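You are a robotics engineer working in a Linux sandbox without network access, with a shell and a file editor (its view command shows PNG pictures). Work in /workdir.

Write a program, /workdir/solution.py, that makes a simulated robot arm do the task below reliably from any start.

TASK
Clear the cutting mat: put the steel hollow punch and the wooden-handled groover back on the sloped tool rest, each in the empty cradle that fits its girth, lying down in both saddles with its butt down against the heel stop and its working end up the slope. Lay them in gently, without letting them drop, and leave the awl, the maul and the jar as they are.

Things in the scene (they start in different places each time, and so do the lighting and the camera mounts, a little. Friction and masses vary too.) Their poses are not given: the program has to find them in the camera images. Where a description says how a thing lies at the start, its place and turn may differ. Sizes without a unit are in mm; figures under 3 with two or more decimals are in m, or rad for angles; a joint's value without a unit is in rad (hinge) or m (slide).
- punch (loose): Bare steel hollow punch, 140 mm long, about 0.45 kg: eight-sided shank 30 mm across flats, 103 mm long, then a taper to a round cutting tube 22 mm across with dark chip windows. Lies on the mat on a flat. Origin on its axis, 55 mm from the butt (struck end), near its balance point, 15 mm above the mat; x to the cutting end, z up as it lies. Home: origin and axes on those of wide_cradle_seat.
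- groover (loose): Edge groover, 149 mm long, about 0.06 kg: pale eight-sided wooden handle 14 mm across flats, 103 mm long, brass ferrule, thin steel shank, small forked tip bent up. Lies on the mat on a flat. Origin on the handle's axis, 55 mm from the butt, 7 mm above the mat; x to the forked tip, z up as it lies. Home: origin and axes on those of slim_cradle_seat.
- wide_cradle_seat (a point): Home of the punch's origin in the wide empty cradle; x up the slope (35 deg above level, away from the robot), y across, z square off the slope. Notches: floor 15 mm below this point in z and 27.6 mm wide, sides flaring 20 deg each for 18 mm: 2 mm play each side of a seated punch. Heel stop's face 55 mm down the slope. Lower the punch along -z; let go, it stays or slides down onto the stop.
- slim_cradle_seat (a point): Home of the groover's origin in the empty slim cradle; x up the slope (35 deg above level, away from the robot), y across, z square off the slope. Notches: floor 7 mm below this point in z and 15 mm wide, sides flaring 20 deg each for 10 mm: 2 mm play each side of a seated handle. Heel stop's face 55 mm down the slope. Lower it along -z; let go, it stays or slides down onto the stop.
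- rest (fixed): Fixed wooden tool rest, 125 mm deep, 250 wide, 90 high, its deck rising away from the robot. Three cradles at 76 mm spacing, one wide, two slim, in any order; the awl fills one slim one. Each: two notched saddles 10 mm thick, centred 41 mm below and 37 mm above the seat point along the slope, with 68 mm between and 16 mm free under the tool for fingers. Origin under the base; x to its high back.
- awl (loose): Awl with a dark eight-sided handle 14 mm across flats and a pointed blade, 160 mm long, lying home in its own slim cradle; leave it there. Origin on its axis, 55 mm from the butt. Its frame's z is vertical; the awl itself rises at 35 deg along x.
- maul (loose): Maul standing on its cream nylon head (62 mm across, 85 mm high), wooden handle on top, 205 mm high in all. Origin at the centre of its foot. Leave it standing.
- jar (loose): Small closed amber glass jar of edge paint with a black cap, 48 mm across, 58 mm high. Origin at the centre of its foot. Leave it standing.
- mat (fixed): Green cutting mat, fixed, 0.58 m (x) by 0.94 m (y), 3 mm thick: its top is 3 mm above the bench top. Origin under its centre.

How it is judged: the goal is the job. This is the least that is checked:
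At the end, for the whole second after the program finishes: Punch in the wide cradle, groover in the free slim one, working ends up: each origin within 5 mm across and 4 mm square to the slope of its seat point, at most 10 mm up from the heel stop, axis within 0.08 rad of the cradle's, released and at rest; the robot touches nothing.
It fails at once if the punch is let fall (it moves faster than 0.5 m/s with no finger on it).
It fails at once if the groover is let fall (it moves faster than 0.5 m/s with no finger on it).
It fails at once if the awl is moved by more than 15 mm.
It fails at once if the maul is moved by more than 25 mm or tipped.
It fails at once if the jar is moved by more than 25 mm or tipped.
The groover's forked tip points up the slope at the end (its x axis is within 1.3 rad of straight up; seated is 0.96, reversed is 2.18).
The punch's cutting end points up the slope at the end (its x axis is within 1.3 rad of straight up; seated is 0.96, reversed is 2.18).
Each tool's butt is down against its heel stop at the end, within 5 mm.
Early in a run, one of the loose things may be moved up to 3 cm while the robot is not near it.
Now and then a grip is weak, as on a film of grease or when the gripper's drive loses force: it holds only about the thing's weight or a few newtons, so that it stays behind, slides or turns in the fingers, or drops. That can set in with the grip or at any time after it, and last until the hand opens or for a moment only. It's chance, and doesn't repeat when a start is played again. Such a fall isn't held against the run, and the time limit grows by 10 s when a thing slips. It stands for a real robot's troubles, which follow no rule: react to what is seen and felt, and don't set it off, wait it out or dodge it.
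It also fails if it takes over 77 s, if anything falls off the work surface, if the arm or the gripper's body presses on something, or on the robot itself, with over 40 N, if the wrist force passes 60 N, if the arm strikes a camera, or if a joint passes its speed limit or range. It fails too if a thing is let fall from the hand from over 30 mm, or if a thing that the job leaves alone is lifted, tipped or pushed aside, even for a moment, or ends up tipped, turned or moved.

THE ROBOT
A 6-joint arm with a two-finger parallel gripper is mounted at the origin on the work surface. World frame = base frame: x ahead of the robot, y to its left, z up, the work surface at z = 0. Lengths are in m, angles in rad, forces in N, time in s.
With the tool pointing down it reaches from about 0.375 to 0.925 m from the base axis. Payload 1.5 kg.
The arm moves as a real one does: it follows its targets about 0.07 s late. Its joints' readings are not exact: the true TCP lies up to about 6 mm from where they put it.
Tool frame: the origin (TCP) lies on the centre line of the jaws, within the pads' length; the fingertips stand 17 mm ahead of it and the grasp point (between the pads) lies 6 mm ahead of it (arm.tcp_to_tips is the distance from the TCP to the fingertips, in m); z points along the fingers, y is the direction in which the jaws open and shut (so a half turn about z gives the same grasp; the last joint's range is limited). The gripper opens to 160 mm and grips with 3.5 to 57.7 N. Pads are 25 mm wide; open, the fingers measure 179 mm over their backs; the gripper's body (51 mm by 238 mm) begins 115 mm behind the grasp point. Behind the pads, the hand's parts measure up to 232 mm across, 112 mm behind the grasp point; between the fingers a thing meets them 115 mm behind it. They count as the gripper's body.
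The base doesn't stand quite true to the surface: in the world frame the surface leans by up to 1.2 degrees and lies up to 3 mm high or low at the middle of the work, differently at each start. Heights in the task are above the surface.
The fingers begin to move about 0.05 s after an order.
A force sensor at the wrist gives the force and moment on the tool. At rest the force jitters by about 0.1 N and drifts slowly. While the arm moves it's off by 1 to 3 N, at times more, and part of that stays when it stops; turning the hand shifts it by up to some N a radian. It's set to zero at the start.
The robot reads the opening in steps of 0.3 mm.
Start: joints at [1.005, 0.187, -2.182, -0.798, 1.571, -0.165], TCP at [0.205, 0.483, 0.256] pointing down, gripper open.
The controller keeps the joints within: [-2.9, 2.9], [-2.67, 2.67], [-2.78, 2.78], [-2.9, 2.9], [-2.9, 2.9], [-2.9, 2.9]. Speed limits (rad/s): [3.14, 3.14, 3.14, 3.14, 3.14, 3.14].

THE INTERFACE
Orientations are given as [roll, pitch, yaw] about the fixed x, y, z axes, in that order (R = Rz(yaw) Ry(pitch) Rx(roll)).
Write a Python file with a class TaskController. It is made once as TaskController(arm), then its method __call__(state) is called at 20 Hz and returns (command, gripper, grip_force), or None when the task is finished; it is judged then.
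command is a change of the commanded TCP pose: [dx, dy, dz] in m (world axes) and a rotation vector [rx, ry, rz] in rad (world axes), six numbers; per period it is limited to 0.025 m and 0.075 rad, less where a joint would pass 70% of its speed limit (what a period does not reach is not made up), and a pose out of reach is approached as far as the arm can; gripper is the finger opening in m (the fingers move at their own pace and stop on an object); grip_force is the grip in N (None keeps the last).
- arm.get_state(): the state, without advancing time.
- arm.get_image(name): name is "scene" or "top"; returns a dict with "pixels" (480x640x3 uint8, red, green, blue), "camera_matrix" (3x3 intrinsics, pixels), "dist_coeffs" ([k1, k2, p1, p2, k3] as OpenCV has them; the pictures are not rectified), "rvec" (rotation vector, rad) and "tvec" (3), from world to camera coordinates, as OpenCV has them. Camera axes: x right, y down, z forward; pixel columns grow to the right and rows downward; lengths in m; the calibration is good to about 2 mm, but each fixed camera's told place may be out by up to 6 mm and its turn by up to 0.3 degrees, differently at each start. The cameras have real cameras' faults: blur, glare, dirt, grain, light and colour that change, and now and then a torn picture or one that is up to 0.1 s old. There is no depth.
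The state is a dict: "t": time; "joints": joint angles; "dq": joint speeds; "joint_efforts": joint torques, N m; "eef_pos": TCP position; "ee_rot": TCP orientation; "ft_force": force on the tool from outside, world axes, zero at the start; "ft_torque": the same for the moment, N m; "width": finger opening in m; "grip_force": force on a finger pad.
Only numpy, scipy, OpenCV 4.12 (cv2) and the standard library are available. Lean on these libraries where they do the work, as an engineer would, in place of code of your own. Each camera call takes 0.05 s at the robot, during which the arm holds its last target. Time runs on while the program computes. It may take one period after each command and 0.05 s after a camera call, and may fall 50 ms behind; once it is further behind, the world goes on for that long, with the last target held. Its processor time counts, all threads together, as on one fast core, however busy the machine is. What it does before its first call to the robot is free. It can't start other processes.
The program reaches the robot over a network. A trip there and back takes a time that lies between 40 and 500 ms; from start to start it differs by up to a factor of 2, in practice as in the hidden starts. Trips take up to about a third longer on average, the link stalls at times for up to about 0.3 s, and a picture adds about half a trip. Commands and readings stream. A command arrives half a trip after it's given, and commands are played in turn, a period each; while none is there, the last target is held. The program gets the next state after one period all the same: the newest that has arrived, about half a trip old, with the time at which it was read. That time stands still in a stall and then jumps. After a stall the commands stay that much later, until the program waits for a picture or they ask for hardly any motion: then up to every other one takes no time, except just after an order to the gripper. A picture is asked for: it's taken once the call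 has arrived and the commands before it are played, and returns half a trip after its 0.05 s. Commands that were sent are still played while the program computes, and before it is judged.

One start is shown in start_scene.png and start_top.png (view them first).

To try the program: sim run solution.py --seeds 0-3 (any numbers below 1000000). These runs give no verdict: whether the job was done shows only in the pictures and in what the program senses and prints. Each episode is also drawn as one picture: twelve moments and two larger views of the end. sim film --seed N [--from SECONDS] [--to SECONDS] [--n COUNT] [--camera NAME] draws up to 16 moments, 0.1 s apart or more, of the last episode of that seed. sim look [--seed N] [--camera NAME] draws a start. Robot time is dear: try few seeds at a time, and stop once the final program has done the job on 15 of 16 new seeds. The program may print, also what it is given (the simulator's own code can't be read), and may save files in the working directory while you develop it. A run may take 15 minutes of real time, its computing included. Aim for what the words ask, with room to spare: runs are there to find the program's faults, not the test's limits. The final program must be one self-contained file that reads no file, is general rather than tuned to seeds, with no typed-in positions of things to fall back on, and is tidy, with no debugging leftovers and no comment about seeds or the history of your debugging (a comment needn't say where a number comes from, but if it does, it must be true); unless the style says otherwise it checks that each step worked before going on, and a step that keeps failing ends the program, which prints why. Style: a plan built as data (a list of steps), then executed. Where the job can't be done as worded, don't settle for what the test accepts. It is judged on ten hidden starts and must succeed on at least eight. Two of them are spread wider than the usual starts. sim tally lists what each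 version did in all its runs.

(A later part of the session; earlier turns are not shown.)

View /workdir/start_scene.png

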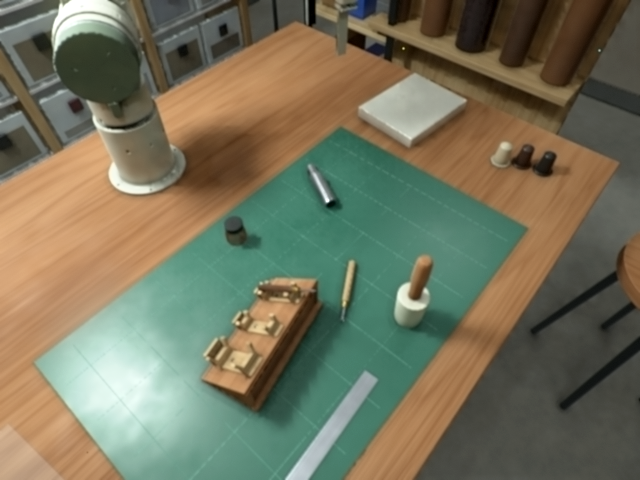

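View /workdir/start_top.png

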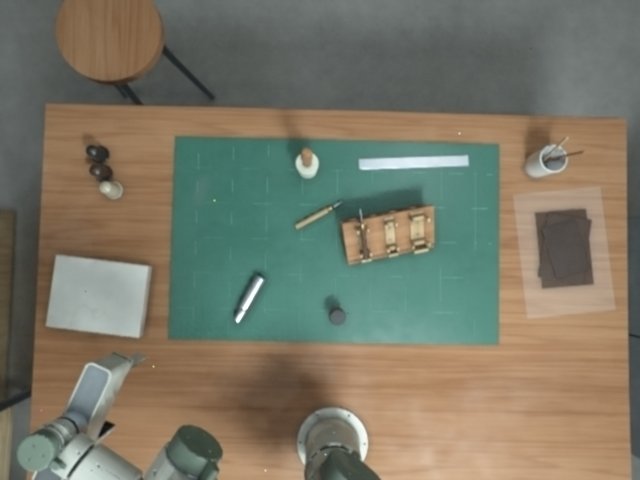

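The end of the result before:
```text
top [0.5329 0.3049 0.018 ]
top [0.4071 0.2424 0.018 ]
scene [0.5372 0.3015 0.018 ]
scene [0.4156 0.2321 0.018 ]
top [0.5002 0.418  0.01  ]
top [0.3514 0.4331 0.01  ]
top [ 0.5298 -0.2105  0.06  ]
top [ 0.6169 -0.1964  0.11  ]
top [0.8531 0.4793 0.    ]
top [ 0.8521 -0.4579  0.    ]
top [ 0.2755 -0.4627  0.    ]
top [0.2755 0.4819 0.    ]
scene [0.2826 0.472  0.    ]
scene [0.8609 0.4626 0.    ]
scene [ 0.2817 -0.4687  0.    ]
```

```bash
cd /workdir; cat > dev/explore.py <<'E'
import numpy as np, pickle
from scipy.spatial.transform import Rotation as Ro
def down(yaw,pitch=0,roll=0): return Ro.from_euler('z',yaw)*Ro.from_euler('y',-pitch)*Ro.from_euler('x',np.pi+roll)
class TaskController:
    def __init__(s, arm):
        s.arm=arm; s.log=[]; s.im={}; st=arm.get_state()
        s.p=st['eef_pos'].copy(); s.R=Ro.from_euler('xyz',st['ee_rot']); s.w=.06; s.f=40; s.g=s.run(); s.tag=''
    def step(s,p,R):
        c=np.r_[p-s.p,(R*s.R.inv()).as_rotvec()]; s.p=p;s.R=R
        yield c
    def move(s,p,R,T):
        p=np.array(p,float);p0,R0=s.p,s.R;rv=(R*R0.inv()).as_rotvec();n=int(T*20)
        for i in range(1,n+1):
            u=i/n;u=u*u*(3-2*u)
            yield from s.step(p0+u*(p-p0),Ro.from_rotvec(u*rv)*R0)
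    def wait(s,T):
        for i in range(int(T*20)): yield np.zeros(6)
    def snap(s,k):
        s.im[k]={n:s.arm.get_image(n) for n in('top','scene')}; s.im[k]['st']=s.arm.get_state()
    def probe(s,d,v,F,mx):
        f0=s.st['ft_force'].copy()
        for i in range(int(mx/v*20)):
            yield from s.step(s.p+np.array(d)*v/20,s.R)
            if -(s.st['ft_force']-f0)@d>F: break
    def run(s):
        yield from s.wait(.3); s.snap('start')
        s.tag='go'; yield from s.move([.4595,.263,.09],down(.49),1.5); yield from s.wait(.5); s.snap('over')
        s.tag='down'; yield from s.move([.4595,.263,.035],s.R,.7); yield from s.wait(.4)
        s.tag='probe'; yield from s.probe([0,0,-1],.01,3,.03); s.tag='hold'; yield from s.wait(.6); s.snap('touch')
        s.tag='back'; yield from s.move(s.p+[0,0,.006],s.R,.6)
        s.tag='close'; s.w=0; yield from s.wait(1.2); s.snap('grip')
        s.tag='lift'; yield from s.move(s.p+[0,0,.17],s.R,1.2); yield from s.wait(.6); s.snap('lift')
        a=np.radians(35); n=np.array([-np.sin(a)*np.cos(.2),-np.sin(a)*np.sin(.2),np.cos(a)]); seat=np.array([.57,-.205,.085])
        s.tag='carry'; yield from s.move(seat+.11*n,down(.2,a),2); yield from s.wait(.5); s.snap('h110')
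        s.tag='lower'; yield from s.move(seat+.055*n,s.R,.7); yield from s.wait(.5); s.snap('h55')
        yield from s.move(seat+.11*n,s.R,.7)
        s.tag='roll'; yield from s.move([.5,0,.25],down(-.8,.3,.5),1.5);yield from s.wait(.4)
        yield from s.move([.65,.3,.3],down(1.5,-.3,-.4),2.2);yield from s.wait(.4)
        yield from s.move([.4595,.263,.1],down(.49),1.5)
        s.tag='put'; yield from s.move([.4595,.263,.035],s.R,.7); yield from s.wait(.4)
        s.tag='probe2'; yield from s.probe([0,0,-1],.01,3,.03); yield from s.wait(.5)
        s.tag='open'; s.w=.06; yield from s.wait(.8)
        pickle.dump((s.log,s.im),open('/workdir/data/explore.pkl','wb'))
    def __call__(s,st):
        s.st=st
        c=next(s.g,None)
        if c is None: return None
        s.log.append(dict(st,tag=s.tag,p=s.p.copy(),R=s.R.as_matrix()))
        return c,s.w,s.f
E
sim run dev/explore.py --seeds 1; python3 - <<'E'
import pickle,numpy as np,cv2
np.set_printoptions(precision=2,suppress=True,linewidth=200)
log,im=pickle.load(open('data/explore.pkl','rb'))
for i,l in enumerate(log):
    if l['tag'] in('probe','hold','back','close','probe2','open') or i%4==0: print(l['tag'],'%.2f'%l['t'],l['p']*1e3,(l['eef_pos']-l['p'])*1e3,l['ft_force'],l['ft_torque']*10,'%.1f %.1f'%(l['width']*1e3,l['grip_force']))
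ks=['over','grip','lift','h110','h55']
cv2.imwrite('data/z.png',np.vstack([np.hstack([im[k][n]['pixels'][...,::-1] for k in kk for n in ('top','scene')]) for kk in (['over','grip'],['lift','h110'],['h55','start'])]))
E
```

View /workdir/data/z.png

```text
seed 1: ran (29.36 s)
  peaks (forces smoothed over 0.04 s; joint_speed as a share of its limit): {'wrist_N': 32.05, 'joint_speed': 0.44}
seed 1 drawn, picture: /workdir/pics/film_3_1.png
1 run
 0.00 [201.69 478.67 250.66] [0. 0. 0.] [0. 0. 0.] [0.14 0.09 0.05] 159.9 0.0
 0.14 [201.69 478.67 250.66] [-0.01 -0.01 -0.  ] [-0.04  0.01 -0.09] [0.1  0.12 0.01] 158.5 0.0
go 0.82 [208.91 472.63 246.16] [-7.23  6.04  4.56] [-0.07  0.01 -0.11] [ 0.24  0.05 -0.02] 60.0 0.0
go 1.01 [237.25 448.92 228.5 ] [-32.19  29.58  22.95] [-1.44  0.52  0.91] [ 0.5   1.04 -0.03] 60.0 0.0
go 1.23 [280.25 412.94 201.7 ] [-49.37  46.98  36.44] [-1.51  0.55  0.36] [0.21 0.58 0.26] 60.0 0.0
go 1.42 [330.59 370.83 170.33] [-61.44  57.    43.93] [-0.38 -0.02  0.1 ] [0.01 0.47 0.05] 60.0 0.0
go 1.62 [380.93 328.72 138.96] [-65.03  59.9   46.25] [ 0.53 -0.37 -1.12] [-1.13 -2.2  -0.07] 60.0 0.0
go 1.82 [423.94 292.75 112.16] [-58.76  55.11  42.17] [-1.84  0.45  0.99] [0.24 0.9  0.14] 60.0 0.0
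go 2.02 [452.28 269.04  94.5 ] [-41.26  38.51  29.23] [-2.11 -1.3  -0.72] [-0.51 -0.04 -0.09] 60.0 0.0
go 2.23 [459.5 263.   90. ] [-13.63  15.36  11.8 ] [-0.73 -0.72 -0.71] [-0.5  -0.12  0.03] 60.0 0.0
go 2.42 [459.5 263.   90. ] [2.34 3.55 3.49] [-2.01 -1.65 -0.61] [-1.09 -0.41 -0.29] 60.0 0.0
go 2.62 [459.5 263.   90. ] [2.96 4.61 4.79] [-2.74 -0.76  0.11] [-0.3   0.55 -0.19] 60.0 0.0
down 3.31 [459.5  263.    83.51] [ 3.16  4.96 11.65] [-2.96 -0.67 -0.27] [0.   0.62 0.02] 60.0 0.0
down 3.52 [459.5 263.   62.5] [ 4.83  5.66 31.15] [-3.13 -0.57  1.4 ] [-0.14  0.16 -0.01] 60.0 0.0
down 3.69 [459.5  263.    41.49] [ 3.84  5.27 34.92] [-2.91 -0.7  -0.02] [ 0.01  0.29 -0.09] 60.0 0.0
down 3.92 [459.5 263.   35. ] [ 2.67  4.62 15.26] [-3.39 -0.76 -1.09] [-0.24  0.44 -0.04] 60.0 0.0
down 4.10 [459.5 263.   35. ] [2.03 4.43 3.27] [-2.99 -0.75 -1.26] [-0.32  0.5   0.06] 60.0 0.0
probe 4.31 [459.5 263.   34.5] [3.42 5.05 5.59] [-2.72 -0.84 -0.2 ] [-0.1   0.64 -0.02] 60.0 0.0
probe 4.37 [459.5 263.   34. ] [3.6  5.08 6.33] [-2.87 -0.83  0.07] [-0.34  0.32 -0.08] 60.0 0.0
probe 4.42 [459.5 263.   33.5] [3.55 5.04 6.81] [-2.96 -0.88 -0.22] [-0.37  0.55  0.07] 60.0 0.0
probe 4.46 [459.5 263.   33. ] [3.54 5.09 7.32] [-3.07 -0.83 -0.17] [-0.19  0.65 -0.18] 60.0 0.0
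probe 4.52 [459.5 263.   32.5] [3.57 5.08 7.85] [-2.89 -0.83 -0.22] [-0.21  0.49 -0.1 ] 60.0 0.0
probe 4.57 [459.5 263.   32. ] [3.64 5.1  8.34] [-2.97 -0.86 -0.1 ] [-0.42  0.68 -0.01] 60.0 0.0
probe 4.62 [459.5 263.   31.5] [3.76 5.19 8.6 ] [-2.78 -0.71  0.2 ] [-0.1   0.33  0.06] 60.0 0.0
probe 4.67 [459.5 263.   31. ] [3.51 5.03 8.35] [-2.81 -1.07 -0.2 ] [-0.34  0.59  0.12] 60.0 0.0
probe 4.72 [459.5 263.   30.5] [3.18 4.92 7.98] [-2.87 -0.88 -0.27] [-0.19  0.64 -0.06] 60.0 0.0
probe 4.77 [459.5 263.   30. ] [3.02 4.89 7.75] [-2.89 -0.69 -0.13] [-0.24  0.56 -0.29] 60.0 0.0
probe 4.81 [459.5 263.   29.5] [3.04 4.87 7.73] [-2.79 -0.73  0.01] [-0.28  0.47 -0.02] 60.0 0.0
probe 4.84 [459.5 263.   29. ] [3.07 4.86 7.83] [-2.68 -0.77  0.02] [-0.18  0.4  -0.07] 60.0 0.0
probe 4.89 [459.5 263.   28.5] [3.08 4.89 7.77] [-2.75 -0.79 -0.01] [-0.06  0.31 -0.11] 60.0 0.0
probe 4.97 [459.5 263.   28. ] [3.07 4.88 7.46] [-2.91 -1.14 -0.02] [-0.09  0.52  0.02] 60.0 0.0
probe 5.02 [459.5 263.   27.5] [3.07 4.87 7.43] [-2.88 -1.02  0.13] [-0.2   0.34 -0.18] 60.0 0.0
probe 5.07 [459.5 263.   27. ] [3.05 4.89 7.41] [-2.95 -0.94  0.04] [-0.    0.43 -0.16] 60.0 0.0
probe 5.12 [459.5 263.   26.5] [3.08 4.88 7.41] [-2.78 -0.82  0.11] [-0.36  0.25 -0.07] 60.0 0.0
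probe 5.16 [459.5 263.   26. ] [3.05 4.88 7.47] [-2.8  -0.95  0.11] [-0.26  0.34 -0.11] 60.0 0.0
probe 5.20 [459.5 263.   25.5] [3.06 4.89 7.55] [-2.87 -0.69  0.07] [-0.05  0.56  0.  ] 60.0 0.0
probe 5.26 [459.5 263.   25. ] [3.07 4.89 7.47] [-2.89 -0.52 -0.14] [-0.23  0.51 -0.1 ] 60.0 0.0
probe 5.30 [459.5 263.   24.5] [3.07 4.88 7.55] [-2.88 -0.87  0.09] [-0.05  0.61 -0.11] 60.0 0.0
probe 5.37 [459.5 263.   24. ] [3.06 4.87 7.38] [-2.89 -0.73  0.09] [-0.02  0.43 -0.17] 60.0 0.0
probe 5.41 [459.5 263.   23.5] [3.11 4.82 7.47] [-2.96 -0.96 -0.08] [-0.06  0.43  0.23] 60.0 0.0
probe 5.47 [459.5 263.   23. ] [3.14 4.76 7.39] [-2.96 -0.85  0.09] [-0.38  0.52 -0.1 ] 60.0 0.0
probe 5.51 [459.5 263.   22.5] [3.15 4.75 7.47] [-2.83 -0.86  0.07] [-0.15  0.41  0.02] 60.0 0.0
probe 5.56 [459.5 263.   22. ] [3.17 4.73 7.47] [-2.54 -0.86  0.1 ] [-0.32  0.55 -0.04] 60.0 0.0
probe 5.62 [459.5 263.   21.5] [3.16 4.73 7.39] [-3.02 -0.69 -0.01] [-0.15  0.48  0.12] 60.0 0.0
probe 5.67 [459.5 263.   21. ] [3.17 4.72 7.38] [-3.01 -0.94 -0.01] [-0.24  0.58 -0.02] 60.0 0.0
probe 5.72 [459.5 263.   20.5] [3.16 4.71 7.38] [-3.06 -0.81 -0.17] [-0.19  0.49  0.13] 60.0 0.0
probe 5.77 [459.5 263.   20. ] [3.17 4.72 7.38] [-3.   -0.78 -0.01] [-0.38  0.39 -0.03] 60.0 0.0
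probe 5.79 [459.5 263.   19.5] [3.18 4.71 7.64] [-2.93 -0.89 -0.06] [-0.18  0.46  0.03] 60.0 0.0
probe 5.86 [459.5 263.   19. ] [3.15 4.72 7.46] [-2.87 -0.96 -0.03] [-0.18  0.52 -0.12] 60.0 0.0
probe 5.91 [459.5 263.   18.5] [3.17 4.72 7.47] [-3.08 -0.66 -0.14] [-0.14  0.58 -0.1 ] 60.0 0.0
probe 5.97 [459.5 263.   18. ] [3.19 4.72 7.39] [-3.26 -0.79 -0.06] [-0.07  0.52  0.08] 60.0 0.0
probe 6.01 [459.5 263.   17.5] [3.18 4.73 7.48] [-3.08 -0.81  0.02] [-0.22  0.56 -0.11] 60.0 0.0
probe 6.07 [459.5 263.   17. ] [3.16 4.71 7.38] [-2.79 -0.93  0.14] [-0.12  0.54 -0.02] 60.0 0.0
probe 6.10 [459.5 263.   16.5] [3.17 4.72 7.55] [-2.96 -0.72  0.08] [-0.16  0.57 -0.  ] 60.0 0.0
probe 6.17 [459.5 263.   16. ] [3.17 4.72 7.39] [-2.95 -0.93 -0.08] [-0.22  0.53  0.11] 60.0 0.0
probe 6.22 [459.5 263.   15.5] [3.18 4.72 7.39] [-3.06 -0.66  0.13] [-0.31  0.34 -0.07] 60.0 0.0
probe 6.27 [459.5 263.   15. ] [3.17 4.71 7.39] [-3.07 -0.73  0.07] [-0.24  0.6  -0.11] 60.0 0.0
probe 6.29 [459.5 263.   14.5] [3.17 4.72 7.65] [-2.93 -0.74 -0.11] [-0.11  0.56  0.06] 60.0 0.0
probe 6.37 [459.5 263.   14. ] [3.16 4.72 7.38] [-3.12 -0.82 -0.28] [-0.31  0.41 -0.02] 60.0 0.0
probe 6.42 [459.5 263.   13.5] [3.17 4.72 7.39] [-2.96 -0.72  0.06] [-0.12  0.43 -0.13] 60.0 0.0
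probe 6.47 [459.5 263.   13. ] [3.17 4.72 7.39] [-2.91 -0.76 -0.17] [-0.29  0.49  0.05] 60.0 0.0
probe 6.51 [459.5 263.   12.5] [3.18 4.72 7.48] [-2.68 -0.93 -0.03] [-0.24  0.5   0.02] 60.0 0.0
probe 6.57 [459.5 263.   12. ] [3.17 4.73 7.39] [-2.8  -0.62 -0.07] [-0.25  0.47 -0.  ] 60.0 0.0
hold 6.62 [459.5 263.   12. ] [3.22 4.76 6.98] [-4.42 -1.81  4.15] [-1.77  5.78  0.74] 60.0 2.2
hold 6.67 [459.5 263.   12. ] [3.28 4.8  6.9 ] [-7.35 -3.78 10.  ] [-4.76 13.78  1.92] 60.0 4.8
hold 6.72 [459.5 263.   12. ] [3.32 4.84 6.81] [-10.42  -5.87  16.3 ] [-7.69 22.36  3.1 ] 60.0 8.1
hold 6.75 [459.5 263.   12. ] [3.35 4.85 6.76] [-12.34  -6.97  20.38] [-9.65 28.48  3.99] 60.0 10.1
hold 6.82 [459.5 263.   12. ] [3.38 4.89 6.68] [-15.78  -9.2   27.32] [-13.04  38.05   5.31] 60.0 13.6
hold 6.86 [459.5 263.   12. ] [3.4  4.91 6.69] [-16.31  -9.34  28.05] [-13.68  39.5    5.5 ] 60.0 13.9
hold 6.92 [459.5 263.   12. ] [3.4  4.91 6.69] [-16.41  -9.41  27.66] [-13.68  39.45   5.54] 60.0 13.7
hold 6.97 [459.5 263.   12. ] [3.4  4.91 6.69] [-16.27  -9.45  27.84] [-13.6   39.41   5.55] 60.0 13.8
hold 7.01 [459.5 263.   12. ] [3.42 4.91 6.69] [-16.26  -9.52  27.79] [-13.45  39.61   5.59] 60.0 13.8
hold 7.07 [459.5 263.   12. ] [3.41 4.9  6.69] [-16.26  -9.4   27.7 ] [-13.48  39.57   5.41] 60.0 13.8
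hold 7.11 [459.5 263.   12. ] [3.41 4.89 6.68] [-16.27  -9.34  27.83] [-13.55  39.54   5.6 ] 60.0 13.8
hold 7.17 [459.5 263.   12. ] [3.4  4.9  6.69] [-16.28  -9.5   27.75] [-13.69  39.52   5.56] 60.0 13.8
back 7.22 [459.5  263.    12.12] [3.39 4.89 6.56] [-16.28  -9.3   27.81] [-13.75  39.45   5.54] 60.0 13.8
back 7.74 [459.5  263.    12.44] [3.41 4.9  6.24] [-16.27  -9.44  27.82] [-13.71  39.47   5.64] 60.0 13.8
back 7.79 [459.5  263.    12.94] [3.4  4.9  5.74] [-16.36  -9.51  27.75] [-13.62  39.52   5.41] 60.0 13.8
back 7.83 [459.5  263.    13.56] [3.4  4.9  5.12] [-16.32  -9.48  27.74] [-13.58  39.41   5.41] 60.0 13.8
back 7.88 [459.5  263.    14.26] [3.39 4.91 4.42] [-16.34  -9.49  27.8 ] [-13.66  39.57   5.42] 60.0 13.8
back 7.94 [459.5 263.   15. ] [3.4  4.9  3.68] [-16.13  -9.4   27.54] [-13.42  39.21   5.54] 60.0 13.6
back 7.99 [459.5  263.    15.74] [3.38 4.88 2.97] [-14.64  -8.22  23.39] [-11.98  34.59   4.78] 60.0 11.5
back 8.04 [459.5  263.    16.44] [3.35 4.87 2.35] [-11.82  -6.39  16.72] [-9.   26.06  3.71] 60.0 8.3
back 8.08 [459.5  263.    17.06] [3.32 4.83 1.8 ] [-8.66 -4.29 10.49] [-6.08 17.25  2.5 ] 60.0 5.1
back 8.13 [459.5  263.    17.56] [3.27 4.78 1.44] [-5.44 -2.22  3.83] [-2.9   7.99  1.13] 60.0 1.9
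back 8.19 [459.5  263.    17.88] [3.35 4.8  1.43] [-2.9  -0.5  -0.42] [-0.15  0.54 -0.15] 60.0 0.0
back 8.24 [459.5 263.   18. ] [3.63 4.84 2.1 ] [-2.96 -0.73 -0.17] [-0.34  0.28  0.07] 60.0 0.0
close 8.28 [459.5 263.   18. ] [3.75 4.93 2.69] [-3.13 -0.79 -0.07] [-0.31  0.39 -0.1 ] 60.0 0.0
close 8.33 [459.5 263.   18. ] [3.87 4.99 3.66] [-2.86 -0.9   0.01] [-0.19  0.47 -0.13] 60.0 0.0
close 8.38 [459.5 263.   18. ] [3.83 4.96 4.23] [-2.9  -0.96  0.3 ] [-0.29  0.47 -0.15] 60.0 0.0
close 8.44 [459.5 263.   18. ] [3.66 4.93 4.82] [-3.04 -0.76 -0.13] [-0.18  0.64  0.01] 60.0 0.0
close 8.49 [459.5 263.   18. ] [3.57 4.88 5.02] [-2.8  -0.75 -0.11] [-0.22  0.55 -0.06] 59.7 0.0
close 8.54 [459.5 263.   18. ] [3.47 4.82 4.99] [-2.92 -0.76 -0.18] [-0.22  0.36 -0.  ] 54.4 0.0
close 8.58 [459.5 263.   18. ] [3.35 4.79 4.9 ] [-2.97 -0.76 -0.26] [-0.07  0.49  0.01] 47.4 0.0
close 8.64 [459.5 263.   18. ] [3.69 3.95 4.92] [-2.4  -2.64 -0.11] [-3.48 -0.53 -0.13] 36.3 0.5
close 8.68 [459.5 263.   18. ] [3.57 4.4  4.92] [-2.1  -4.5   0.98] [-0.93  2.44  0.32] 29.9 14.2
close 8.74 [459.5 263.   18. ] [3.32 4.94 4.95] [-2.37 -0.52 -0.52] [-0.13 -0.98 -0.14] 29.9 39.9
close 8.79 [459.5 263.   18. ] [3.35 4.9  4.94] [-3.2  -0.34  0.63] [ 1.09  1.69 -0.06] 29.9 39.9
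close 8.83 [459.5 263.   18. ] [3.32 4.91 4.94] [-2.53 -0.4   0.08] [ 0.61 -0.46 -0.08] 29.9 39.9
close 8.89 [459.5 263.   18. ] [3.32 4.89 4.95] [-2.77 -0.56  0.46] [0.58 0.25 0.14] 29.9 39.9
close 8.93 [459.5 263.   18. ] [3.32 4.9  4.94] [-3.   -0.36  0.64] [0.93 0.76 0.22] 29.9 39.9
close 8.98 [459.5 263.   18. ] [3.31 4.9  4.94] [-2.58 -0.35  0.21] [ 0.27 -0.6   0.08] 29.9 39.9
close 9.03 [459.5 263.   18. ] [3.31 4.9  4.94] [-2.65 -0.47  0.55] [ 1.   -0.01  0.1 ] 29.9 39.9
close 9.09 [459.5 263.   18. ] [3.31 4.9  4.94] [-2.2  -0.28  0.01] [ 0.96 -1.29 -0.  ] 29.9 39.9
close 9.13 [459.5 263.   18. ] [3.32 4.9  4.94] [-2.19 -0.2   0.03] [ 1.17 -1.28  0.13] 29.9 39.9
close 9.18 [459.5 263.   18. ] [3.31 4.9  4.94] [-2.09 -0.23  0.1 ] [ 1.2  -1.36  0.22] 29.9 39.9
close 9.23 [459.5 263.   18. ] [3.28 4.89 4.93] [-2.11 -0.19  0.19] [ 0.81 -1.5  -0.16] 29.9 39.9
close 9.29 [459.5 263.   18. ] [3.29 4.89 4.94] [-2.18 -0.02  0.32] [ 1.32 -1.55  0.12] 29.9 39.9
close 9.34 [459.5 263.   18. ] [3.28 4.89 4.94] [-2.06 -0.2   0.34] [ 1.08 -1.8   0.  ] 29.9 39.9
close 9.39 [459.5 263.   18. ] [3.3  4.88 4.94] [-2.03 -0.11  0.35] [ 1.28 -1.83  0.19] 29.9 39.9
close 9.43 [459.5 263.   18. ] [3.29 4.88 4.94] [-1.96 -0.1   0.51] [ 1.35 -1.6   0.1 ] 29.9 39.9
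lift 10.07 [459.5 263.   25.3] [ 3.24  4.84 -2.37] [-1.81 -0.16  1.1 ] [ 1.23 -2.36 -0.04] 29.9 39.9
lift 10.27 [459.5  263.    52.95] [  0.51   3.69 -29.28] [-2.83 -1.35 -5.6 ] [-0.55  1.05 -0.04] 29.9 39.9
lift 10.47 [459.5 263.   92.4] [  1.05   3.89 -44.39] [-2.2  -1.06 -5.18] [-0.19  0.27 -0.14] 29.9 39.9
lift 10.68 [459.5  263.   134.21] [  0.88   3.83 -48.21] [-3.34 -1.27 -4.73] [ 0.02  0.42 -0.15] 29.9 39.9
lift 10.88 [459.5  263.   168.94] [ -0.23   3.41 -40.8 ] [-3.3  -0.96 -4.05] [-0.38  0.77 -0.06] 29.9 39.9
lift 11.07 [459.5  263.   187.14] [ -0.03   3.54 -22.37] [-3.76 -0.76 -3.3 ] [ 0.01  0.57 -0.03] 29.9 39.9
lift 11.27 [459.5 263.  188. ] [0.21 3.67 1.18] [-2.87 -0.91 -3.36] [-0.19  0.92 -0.16] 29.9 39.9
lift 11.47 [459.5 263.  188. ] [1.25 3.89 4.17] [-2.92 -1.21 -4.8 ] [-0.41  0.78 -0.23] 29.9 39.9
lift 11.67 [459.5 263.  188. ] [2.07 4.25 3.77] [-3.03 -1.01 -4.53] [ 0.04  0.7  -0.06] 29.9 39.9
carry 12.37 [460.28 255.3  187.79] [ 2.28 12.3   4.73] [-2.96 -0.97 -4.5 ] [-0.15  0.66 -0.16] 29.9 39.9
carry 12.57 [463.45 224.   186.95] [ 0.77 40.64  6.41] [-2.26  0.53 -3.65] [ 1.17 -0.01  0.03] 29.9 39.9
carry 12.76 [468.52 173.97 185.61] [-2.4  65.11  6.65] [-3.73 -0.12 -3.34] [ 0.88  1.66 -0.16] 29.9 39.9
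carry 12.97 [474.9  110.96 183.92] [-3.23 79.83  8.35] [-3.28  0.24 -3.5 ] [0.12 2.87 0.05] 29.9 39.9
carry 13.16 [482.01  40.74 182.04] [-4.02 94.91  9.52] [-4.13  0.69 -3.83] [0.15 4.15 0.03] 29.9 39.9
carry 13.37 [489.27 -30.92 180.11] [-3.76 93.68  9.11] [-4.15 -0.2  -4.52] [-1.59  6.61 -0.02] 29.9 39.9
carry 13.57 [496.08 -98.26 178.31] [-3.27 88.11  8.04] [-4.65 -1.44 -4.47] [-2.11  8.46 -0.21] 29.9 39.9
carry 13.76 [ 501.88 -155.5   176.77] [-3.43 78.19  6.48] [-4.74 -1.49 -5.4 ] [-2.55 10.82 -0.15] 29.9 39.9
carry 13.97 [ 506.07 -196.89  175.66] [-1.71 55.56  5.57] [-5.45 -1.04 -5.88] [-3.02 11.73 -0.46] 29.9 39.9
carry 14.16 [ 508.07 -216.65  175.13] [ 0.67 30.18  5.63] [-5.03 -1.42 -4.88] [-3.05 12.42 -0.9 ] 29.9 39.9
carry 14.37 [ 508.16 -217.53  175.11] [2.95 5.07 4.8 ] [-5.84 -2.01 -6.16] [-3.46 13.41 -1.13] 29.9 39.9
carry 14.57 [ 508.16 -217.53  175.11] [3.64 4.05 5.13] [-5.33 -0.39 -6.02] [-1.89 12.57 -0.01] 29.9 39.9
lower 14.77 [ 508.61 -217.44  174.45] [2.76 4.39 5.36] [-5.53 -0.88 -6.39] [-2.63 13.71 -0.43] 29.9 39.9
lower 15.44 [ 517.18 -215.71  161.97] [-5.81  3.02 17.95] [-5.74 -1.29 -5.82] [-2.81 13.54 -0.51] 29.9 39.9
lower 15.64 [ 530.07 -213.09  143.19] [-12.01   1.62  27.75] [-6.14 -1.38 -5.81] [-2.75 13.29 -0.68] 29.9 39.9
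lower 15.84 [ 538.63 -211.36  130.71] [-11.43   1.96  27.54] [-5.77 -0.65 -5.48] [-1.68 12.78  0.02] 29.9 39.9
lower 16.04 [ 539.08 -211.27  130.05] [-0.52  4.61  8.71] [-5.24 -0.91 -7.39] [-2.28 13.64 -0.15] 29.9 39.9
lower 16.24 [ 539.08 -211.27  130.05] [3.14 5.11 4.17] [-5.95 -0.55 -6.06] [-2.51 13.57 -0.33] 29.9 39.9
lower 16.44 [ 538.63 -211.36  130.71] [3.91 4.85 4.64] [-5.72 -0.95 -6.21] [-2.53 13.54 -0.16] 29.9 39.9
lower 17.12 [ 530.07 -213.09  143.19] [12.14  6.54 -7.8 ] [-5.38 -0.77 -6.66] [-2.25 13.52 -0.1 ] 29.9 39.9
lower 17.32 [ 517.18 -215.71  161.97] [ 19.01   8.23 -19.25] [-4.88 -1.08 -7.55] [-2.56 13.68 -0.11] 29.9 39.9
lower 17.52 [ 508.61 -217.44  174.45] [ 15.02   6.94 -11.96] [-5.25 -0.69 -6.37] [-2.37 13.52 -0.22] 29.9 39.9
roll 17.72 [ 507.94 -211.44  177.2 ] [ 5.15 -1.54  1.97] [-5.79 -0.41 -5.57] [-2.37 13.64 -0.08] 29.9 39.9
roll 17.92 [ 507.04 -187.53  185.44] [  3.62 -24.24  -4.54] [-5.55 -2.33 -7.23] [-4.03 14.57 -1.28] 29.9 39.9
roll 18.12 [ 505.68 -151.24  197.93] [  4.15 -40.87 -11.9 ] [-5.42 -1.58 -6.55] [-3.13 13.67 -0.85] 29.9 39.9
roll 18.31 [ 504.08 -108.77  212.55] [  4.78 -51.26 -15.38] [-6.04 -0.4  -7.43] [-3.07 13.36 -0.69] 29.9 39.9
roll 18.51 [502.49 -66.29 227.18] [  4.99 -52.24 -15.68] [-7.28  0.12 -6.76] [-2.74 13.1  -0.62] 29.9 39.9
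roll 18.72 [501.13 -30.   239.67] [  4.75 -43.17 -12.47] [-7.41 -0.17 -7.18] [-2.35 13.22 -0.54] 29.9 39.9
roll 18.92 [500.23  -6.09 247.9 ] [  4.4  -28.04  -6.44] [-7.71  1.45 -7.17] [-2.35 12.84 -0.53] 29.9 39.9
roll 19.12 [500.   0. 250.] [ 3.55 -5.56  1.58] [-8.17  2.   -7.57] [-1.99 12.98 -0.23] 29.9 39.9
roll 19.31 [500.   0. 250.] [3.05 5.84 5.69] [-7.63  2.75 -7.04] [-1.6  12.8  -0.13] 29.9 39.9
roll 19.52 [500.23   0.46 250.08] [2.54 4.61 4.79] [-7.91  1.58 -7.47] [-3.1  13.11 -1.09] 29.9 39.9
roll 19.71 [505.37  10.74 251.79] [-2.57 -5.78  2.83] [-8.19  1.77 -7.22] [-2.74 12.92 -0.99] 29.9 39.9
roll 19.92 [516.26  32.52 255.42] [-10.58 -22.19  -1.48] [-8.28  0.97 -7.04] [-3.25 12.78 -1.13] 29.9 39.9
roll 20.12 [531.54  63.09 260.51] [-16.78 -33.82  -3.11] [-8.57  0.89 -7.13] [-3.39 12.41 -0.87] 29.9 39.9
roll 20.32 [549.87  99.74 266.62] [-21.43 -41.75  -4.33] [-7.4  -0.51 -6.83] [-2.86 10.98 -0.75] 29.9 39.9
roll 20.51 [569.89 139.78 273.3 ] [-25.13 -47.84  -5.6 ] [-5.52 -0.33 -5.62] [-2.19  9.64 -0.58] 29.9 39.9
roll 20.72 [590.25 180.49 280.08] [-25.57 -47.39  -6.13] [-4.54 -1.41 -5.19] [-0.65  8.62 -0.22] 29.9 39.9
roll 20.91 [609.59 219.17 286.53] [-25.59 -46.8   -6.17] [-4.77 -1.87 -4.8 ] [0.95 7.59 0.15] 29.9 39.9
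roll 21.09 [626.56 253.12 292.19] [-24.65 -44.2   -6.81] [-2.75 -0.81 -3.92] [2.53 7.   0.02] 29.9 39.9
roll 21.31 [639.82 279.64 296.61] [-18.68 -31.45  -5.96] [-1.73  0.68 -3.52] [4.56 7.17 0.38] 29.9 39.9
roll 21.52 [648.   296.01 299.33] [-12.   -17.35  -4.87] [-1.23  2.03 -3.35] [6.21 7.53 0.52] 29.9 39.9
roll 21.72 [650. 300. 300.] [-4.43 -1.67 -3.19] [-0.42  2.3  -1.85] [7.13 8.01 0.46] 29.9 39.9
roll 21.92 [650. 300. 300.] [ 0.1   5.19 -0.95] [-1.04  2.72 -3.09] [7.77 8.61 0.4 ] 29.9 39.9
roll 22.12 [649.38 299.88 299.35] [2.44 4.99 2.83] [-0.71  2.75 -3.19] [7.38 8.93 0.19] 29.9 39.9
roll 22.31 [635.89 297.26 285.19] [16.82  7.58 18.89] [-0.49  2.46 -2.7 ] [7.26 8.54 0.38] 29.9 39.9
roll 22.52 [608.85 292.01 256.8 ] [36.23 12.21 40.4 ] [-0.32  1.99 -1.62] [6.95 7.17 0.68] 29.9 39.9
roll 22.71 [573.69 285.18 219.88] [48.63 14.68 53.47] [-0.7   0.92 -1.87] [6.59 6.09 0.29] 29.9 39.9
roll 22.92 [535.81 277.82 180.12] [52.08 15.21 57.22] [-0.09  0.98 -2.67] [5.67 4.85 0.3 ] 29.9 39.9
roll 23.12 [500.65 270.99 143.2 ] [50.4  14.59 56.02] [-2.15  0.66 -4.63] [4.29 3.44 0.09] 29.9 39.9
roll 23.32 [473.61 265.74 114.81] [41.63 12.39 46.31] [-2.91 -0.3  -3.43] [ 2.34  2.57 -0.14] 29.9 39.9
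roll 23.52 [460.12 263.12 100.65] [25.67  8.7  28.61] [-2.74 -1.21 -5.3 ] [ 0.58  2.06 -0.21] 29.9 39.9
put 23.69 [459.5  263.    92.33] [ 9.72  5.05 18.72] [-3.63 -1.08 -5.29] [-0.52  1.87 -0.04] 29.9 39.9
put 23.89 [459.5 263.   67.5] [ 6.14  5.44 38.16] [-3.26 -0.79 -3.21] [-0.26  1.07  0.23] 29.9 39.9
put 24.12 [459.5  263.    42.67] [ 5.26  5.33 39.09] [-3.54 -0.87 -4.38] [-0.6   1.25 -0.17] 29.9 39.9
put 24.32 [459.5 263.   35. ] [ 3.64  4.62 18.09] [-2.71 -1.92 -4.84] [-0.64  0.78 -0.  ] 29.9 39.9
put 24.52 [459.5 263.   35. ] [2.71 4.45 3.39] [-3.24 -0.85 -6.01] [-0.61  1.22 -0.19] 29.9 39.9
probe2 24.71 [459.5 263.   34.5] [4.37 5.16 6.17] [-3.41 -0.85 -4.62] [-0.8   1.17 -0.26] 29.9 39.9
probe2 24.77 [459.5 263.   34. ] [4.57 5.27 6.91] [-2.81 -0.76 -4.33] [-0.24  0.56 -0.19] 29.9 39.9
probe2 24.81 [459.5 263.   33.5] [4.5  5.2  7.42] [-2.88 -0.8  -4.29] [-0.62  0.55 -0.18] 29.9 39.9
probe2 24.87 [459.5 263.   33. ] [4.19 5.08 7.75] [-3.28 -0.95 -4.49] [-0.62  0.94  0.  ] 29.9 39.9
probe2 24.91 [459.5 263.   32.5] [4.02 5.03 8.2 ] [-3.24 -1.   -4.6 ] [-0.55  0.97 -0.14] 29.9 39.9
probe2 24.96 [459.5 263.   32. ] [3.99 5.01 8.67] [-3.11 -0.93 -4.34] [-0.7   0.95 -0.09] 29.9 39.9
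probe2 25.01 [459.5 263.   31.5] [4.1  5.09 8.92] [-2.71 -0.95 -4.06] [-0.22  0.56 -0.19] 29.9 39.9
probe2 25.07 [459.5 263.   31. ] [3.81 4.95 8.56] [-2.99 -1.05 -4.22] [-0.65  0.71 -0.08] 29.9 39.9
probe2 25.09 [459.5 263.   30.5] [3.6  4.87 8.59] [-2.89 -0.95 -4.21] [-0.71  0.88 -0.15] 29.9 39.9
probe2 25.16 [459.5 263.   30. ] [3.19 4.71 7.92] [-2.99 -0.81 -4.47] [-0.39  0.84 -0.18] 29.9 39.9
probe2 25.22 [459.5 263.   29.5] [3.01 4.63 7.6 ] [-3.06 -0.69 -4.29] [-0.59  0.62 -0.03] 29.9 39.9
probe2 25.26 [459.5 263.   29. ] [2.87 4.57 7.55] [-3.09 -0.83 -4.29] [-0.54  0.63  0.04] 29.9 39.9
probe2 25.32 [459.5 263.   28.5] [2.66 4.53 7.3 ] [-3.09 -0.83 -4.25] [-0.38  0.67 -0.01] 29.9 39.9
probe2 25.37 [459.5 263.   28. ] [2.61 4.52 7.23] [-3.33 -0.87 -4.5 ] [-0.72  1.09  0.06] 29.9 39.9
probe2 25.41 [459.5 263.   27.5] [2.7  4.55 7.32] [-3.17 -0.9  -4.47] [-0.64  0.82 -0.09] 29.9 39.9
probe2 25.47 [459.5 263.   27. ] [2.91 4.61 7.33] [-3.22 -0.97 -4.32] [-0.5   0.63 -0.12] 29.9 39.9
probe2 25.52 [459.5 263.   26.5] [3.   4.66 7.35] [-3.23 -0.78 -4.63] [-0.49  0.72  0.08] 29.9 39.9
probe2 25.57 [459.5 263.   26. ] [3.05 4.68 7.36] [-3.14 -0.81 -4.41] [-0.6   0.88 -0.09] 29.9 39.9
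probe2 25.62 [459.5 263.   25.5] [3.06 4.68 7.36] [-3.1  -0.82 -4.5 ] [-0.36  0.77 -0.15] 29.9 39.9
probe2 25.67 [459.5 263.   25. ] [3.06 4.7  7.35] [-3.01 -0.9  -4.46] [-0.52  0.76  0.02] 29.9 39.9
probe2 25.72 [459.5 263.   24.5] [3.1  4.7  7.37] [-3.05 -0.89 -4.58] [-0.31  0.97  0.01] 29.9 39.9
probe2 25.76 [459.5 263.   24. ] [3.11 4.7  7.44] [-3.11 -0.89 -4.45] [-0.57  0.79 -0.04] 29.9 39.9
probe2 25.81 [459.5 263.   23.5] [3.14 4.71 7.47] [-3.25 -0.7  -4.38] [-0.55  0.73 -0.17] 29.9 39.9
probe2 25.87 [459.5 263.   23. ] [3.13 4.71 7.37] [-3.14 -0.62 -4.44] [-0.73  0.71 -0.06] 29.9 39.9
probe2 25.92 [459.5 263.   22.5] [3.14 4.72 7.37] [-3.11 -0.78 -4.43] [-0.53  0.82  0.1 ] 29.9 39.9
probe2 25.97 [459.5 263.   22. ] [3.16 4.71 7.38] [-3.04 -0.76 -4.31] [-0.48  0.83 -0.04] 29.9 39.9
probe2 26.01 [459.5 263.   21.5] [3.17 4.72 7.48] [-3.11 -0.85 -4.33] [-0.49  0.84  0.04] 29.9 39.9
probe2 26.07 [459.5 263.   21. ] [3.16 4.72 7.39] [-2.88 -1.03 -4.33] [-0.49  0.86 -0.11] 29.9 39.9
probe2 26.12 [459.5 263.   20.5] [3.17 4.71 7.39] [-3.14 -1.06 -4.58] [-0.56  0.9  -0.07] 29.9 39.9
probe2 26.17 [459.5 263.   20. ] [3.17 4.71 7.39] [-3.28 -0.83 -4.49] [-0.41  0.79 -0.21] 29.9 39.9
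probe2 26.21 [459.5 263.   19.5] [3.16 4.73 7.47] [-2.96 -0.74 -4.52] [-0.58  0.78  0.  ] 29.9 39.9
probe2 26.26 [459.5 263.   19. ] [3.17 4.72 7.47] [-2.98 -0.87 -4.54] [-0.47  0.82  0.05] 29.9 39.9
probe2 26.32 [459.5 263.   18.5] [3.18 4.72 7.39] [-2.93 -0.85 -4.44] [-0.56  0.82  0.01] 29.9 39.9
probe2 26.36 [459.5 263.   18. ] [3.18 4.72 7.47] [-3.1  -0.85 -4.6 ] [-0.38  0.75 -0.29] 29.9 39.9
probe2 26.42 [459.5 263.   17.5] [3.16 4.72 7.38] [-3.32 -1.   -4.51] [-0.47  0.64 -0.36] 29.9 39.9
probe2 26.47 [459.5 263.   17. ] [3.18 4.72 7.39] [-3.23 -0.77 -4.64] [-0.63  0.77 -0.07] 29.9 39.9
probe2 26.51 [459.5 263.   16.5] [3.18 4.72 7.48] [-3.3  -0.83 -4.59] [-0.42  0.86 -0.05] 29.9 39.9
probe2 26.57 [459.5 263.   16. ] [3.27 4.75 7.5 ] [-3.62 -1.03 -2.55] [-1.55  3.08 -0.13] 29.9 39.9
probe2 26.62 [459.5 263.   16. ] [3.53 4.84 7.3 ] [-3.91 -1.18 -0.39] [-2.36  4.64 -0.17] 29.9 39.9
probe2 26.67 [459.5 263.   16. ] [3.8  4.93 7.08] [-4.44 -1.41  2.28] [-3.16  6.7  -0.17] 29.9 39.9
probe2 26.71 [459.5 263.   16. ] [4.09 5.02 7.  ] [-5.4  -1.76  5.41] [-4.08  8.66 -0.2 ] 29.9 39.9
probe2 26.77 [459.5 263.   16. ] [4.64 5.19 6.95] [-5.7  -2.08  9.08] [-4.79 10.24 -0.03] 29.9 39.9
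probe2 26.80 [459.5 263.   16. ] [4.93 5.31 6.94] [-6.05 -2.26 10.51] [-5.   10.65  0.14] 29.9 39.9
probe2 26.80 [459.5 263.   16. ] [4.93 5.31 6.94] [-6.05 -2.26 10.51] [-5.   10.65  0.14] 29.9 39.9
probe2 26.80 [459.5 263.   16. ] [4.93 5.31 6.94] [-6.05 -2.26 10.51] [-5.   10.65  0.14] 29.9 39.9
probe2 26.97 [459.5 263.   16. ] [5.28 5.4  6.92] [-5.96 -2.1  10.66] [-5.3  10.78 -0.18] 29.9 39.9
probe2 27.01 [459.5 263.   16. ] [5.28 5.41 6.93] [-5.91 -2.06 10.7 ] [-5.22 11.04 -0.23] 29.9 39.9
probe2 27.07 [459.5 263.   16. ] [5.27 5.41 6.91] [-5.81 -2.18 10.66] [-5.45 10.95 -0.25] 29.9 39.9
open 27.12 [459.5 263.   16. ] [5.29 5.41 6.93] [-5.8  -2.04 10.72] [-5.39 10.99  0.02] 29.9 39.9
open 27.17 [459.5 263.   16. ] [5.27 5.4  6.92] [-5.82 -2.11 10.68] [-5.44 11.06 -0.25] 29.9 39.9
open 27.22 [459.5 263.   16. ] [5.27 5.41 6.91] [-5.8  -2.18 10.62] [-5.2  10.94 -0.2 ] 29.9 39.9
open 27.27 [459.5 263.   16. ] [5.28 5.4  6.92] [-5.89 -2.12 10.6 ] [-5.47 10.88 -0.17] 29.9 39.9
open 27.32 [459.5 263.   16. ] [5.29 5.41 6.91] [-3.44 -1.52  4.61] [-1.61  0.99  0.61] 30.1 7.4
open 27.36 [459.5 263.   16. ] [4.8  5.43 6.19] [-2.96 -0.61 -0.42] [0.03 0.45 0.16] 34.0 0.0
open 27.41 [459.5 263.   16. ] [4.24 5.14 5.76] [-3.91 -1.08 -0.57] [-0.8   1.39  0.07] 42.4 0.0
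open 27.47 [459.5 263.   16. ] [4.62 5.4  5.9 ] [-2.77 -0.49  0.14] [-0.    0.33 -0.01] 53.0 0.0
open 27.52 [459.5 263.   16. ] [4.23 5.14 5.63] [-3.44 -1.23 -0.04] [-0.41  0.79 -0.02] 57.5 0.0
open 27.57 [459.5 263.   16. ] [4.09 5.16 5.42] [-3.24 -0.76 -0.37] [-0.26  0.66  0.03] 59.1 0.0
open 27.62 [459.5 263.   16. ] [4.05 5.12 5.4 ] [-3.14 -0.82  0.03] [-0.62  0.82 -0.08] 59.7 0.0
open 27.66 [459.5 263.   16. ] [3.99 5.08 5.32] [-3.21 -0.99 -0.26] [-0.34  0.41 -0.1 ] 60.0 0.0
open 27.69 [459.5 263.   16. ] [3.94 5.07 5.29] [-3.14 -0.85 -0.1 ] [-0.39  0.72 -0.25] 60.0 0.0
open 27.77 [459.5 263.   16. ] [3.9  5.07 5.25] [-3.19 -0.75 -0.03] [-0.31  0.67 -0.12] 60.0 0.0
open 27.82 [459.5 263.   16. ] [3.78 5.01 5.2 ] [-3.18 -0.87  0.07] [-0.4   0.57 -0.05] 60.0 0.0
open 27.87 [459.5 263.   16. ] [3.6  4.95 5.1 ] [-3.3  -0.78 -0.22] [-0.4   0.55 -0.06] 60.0 0.0
```

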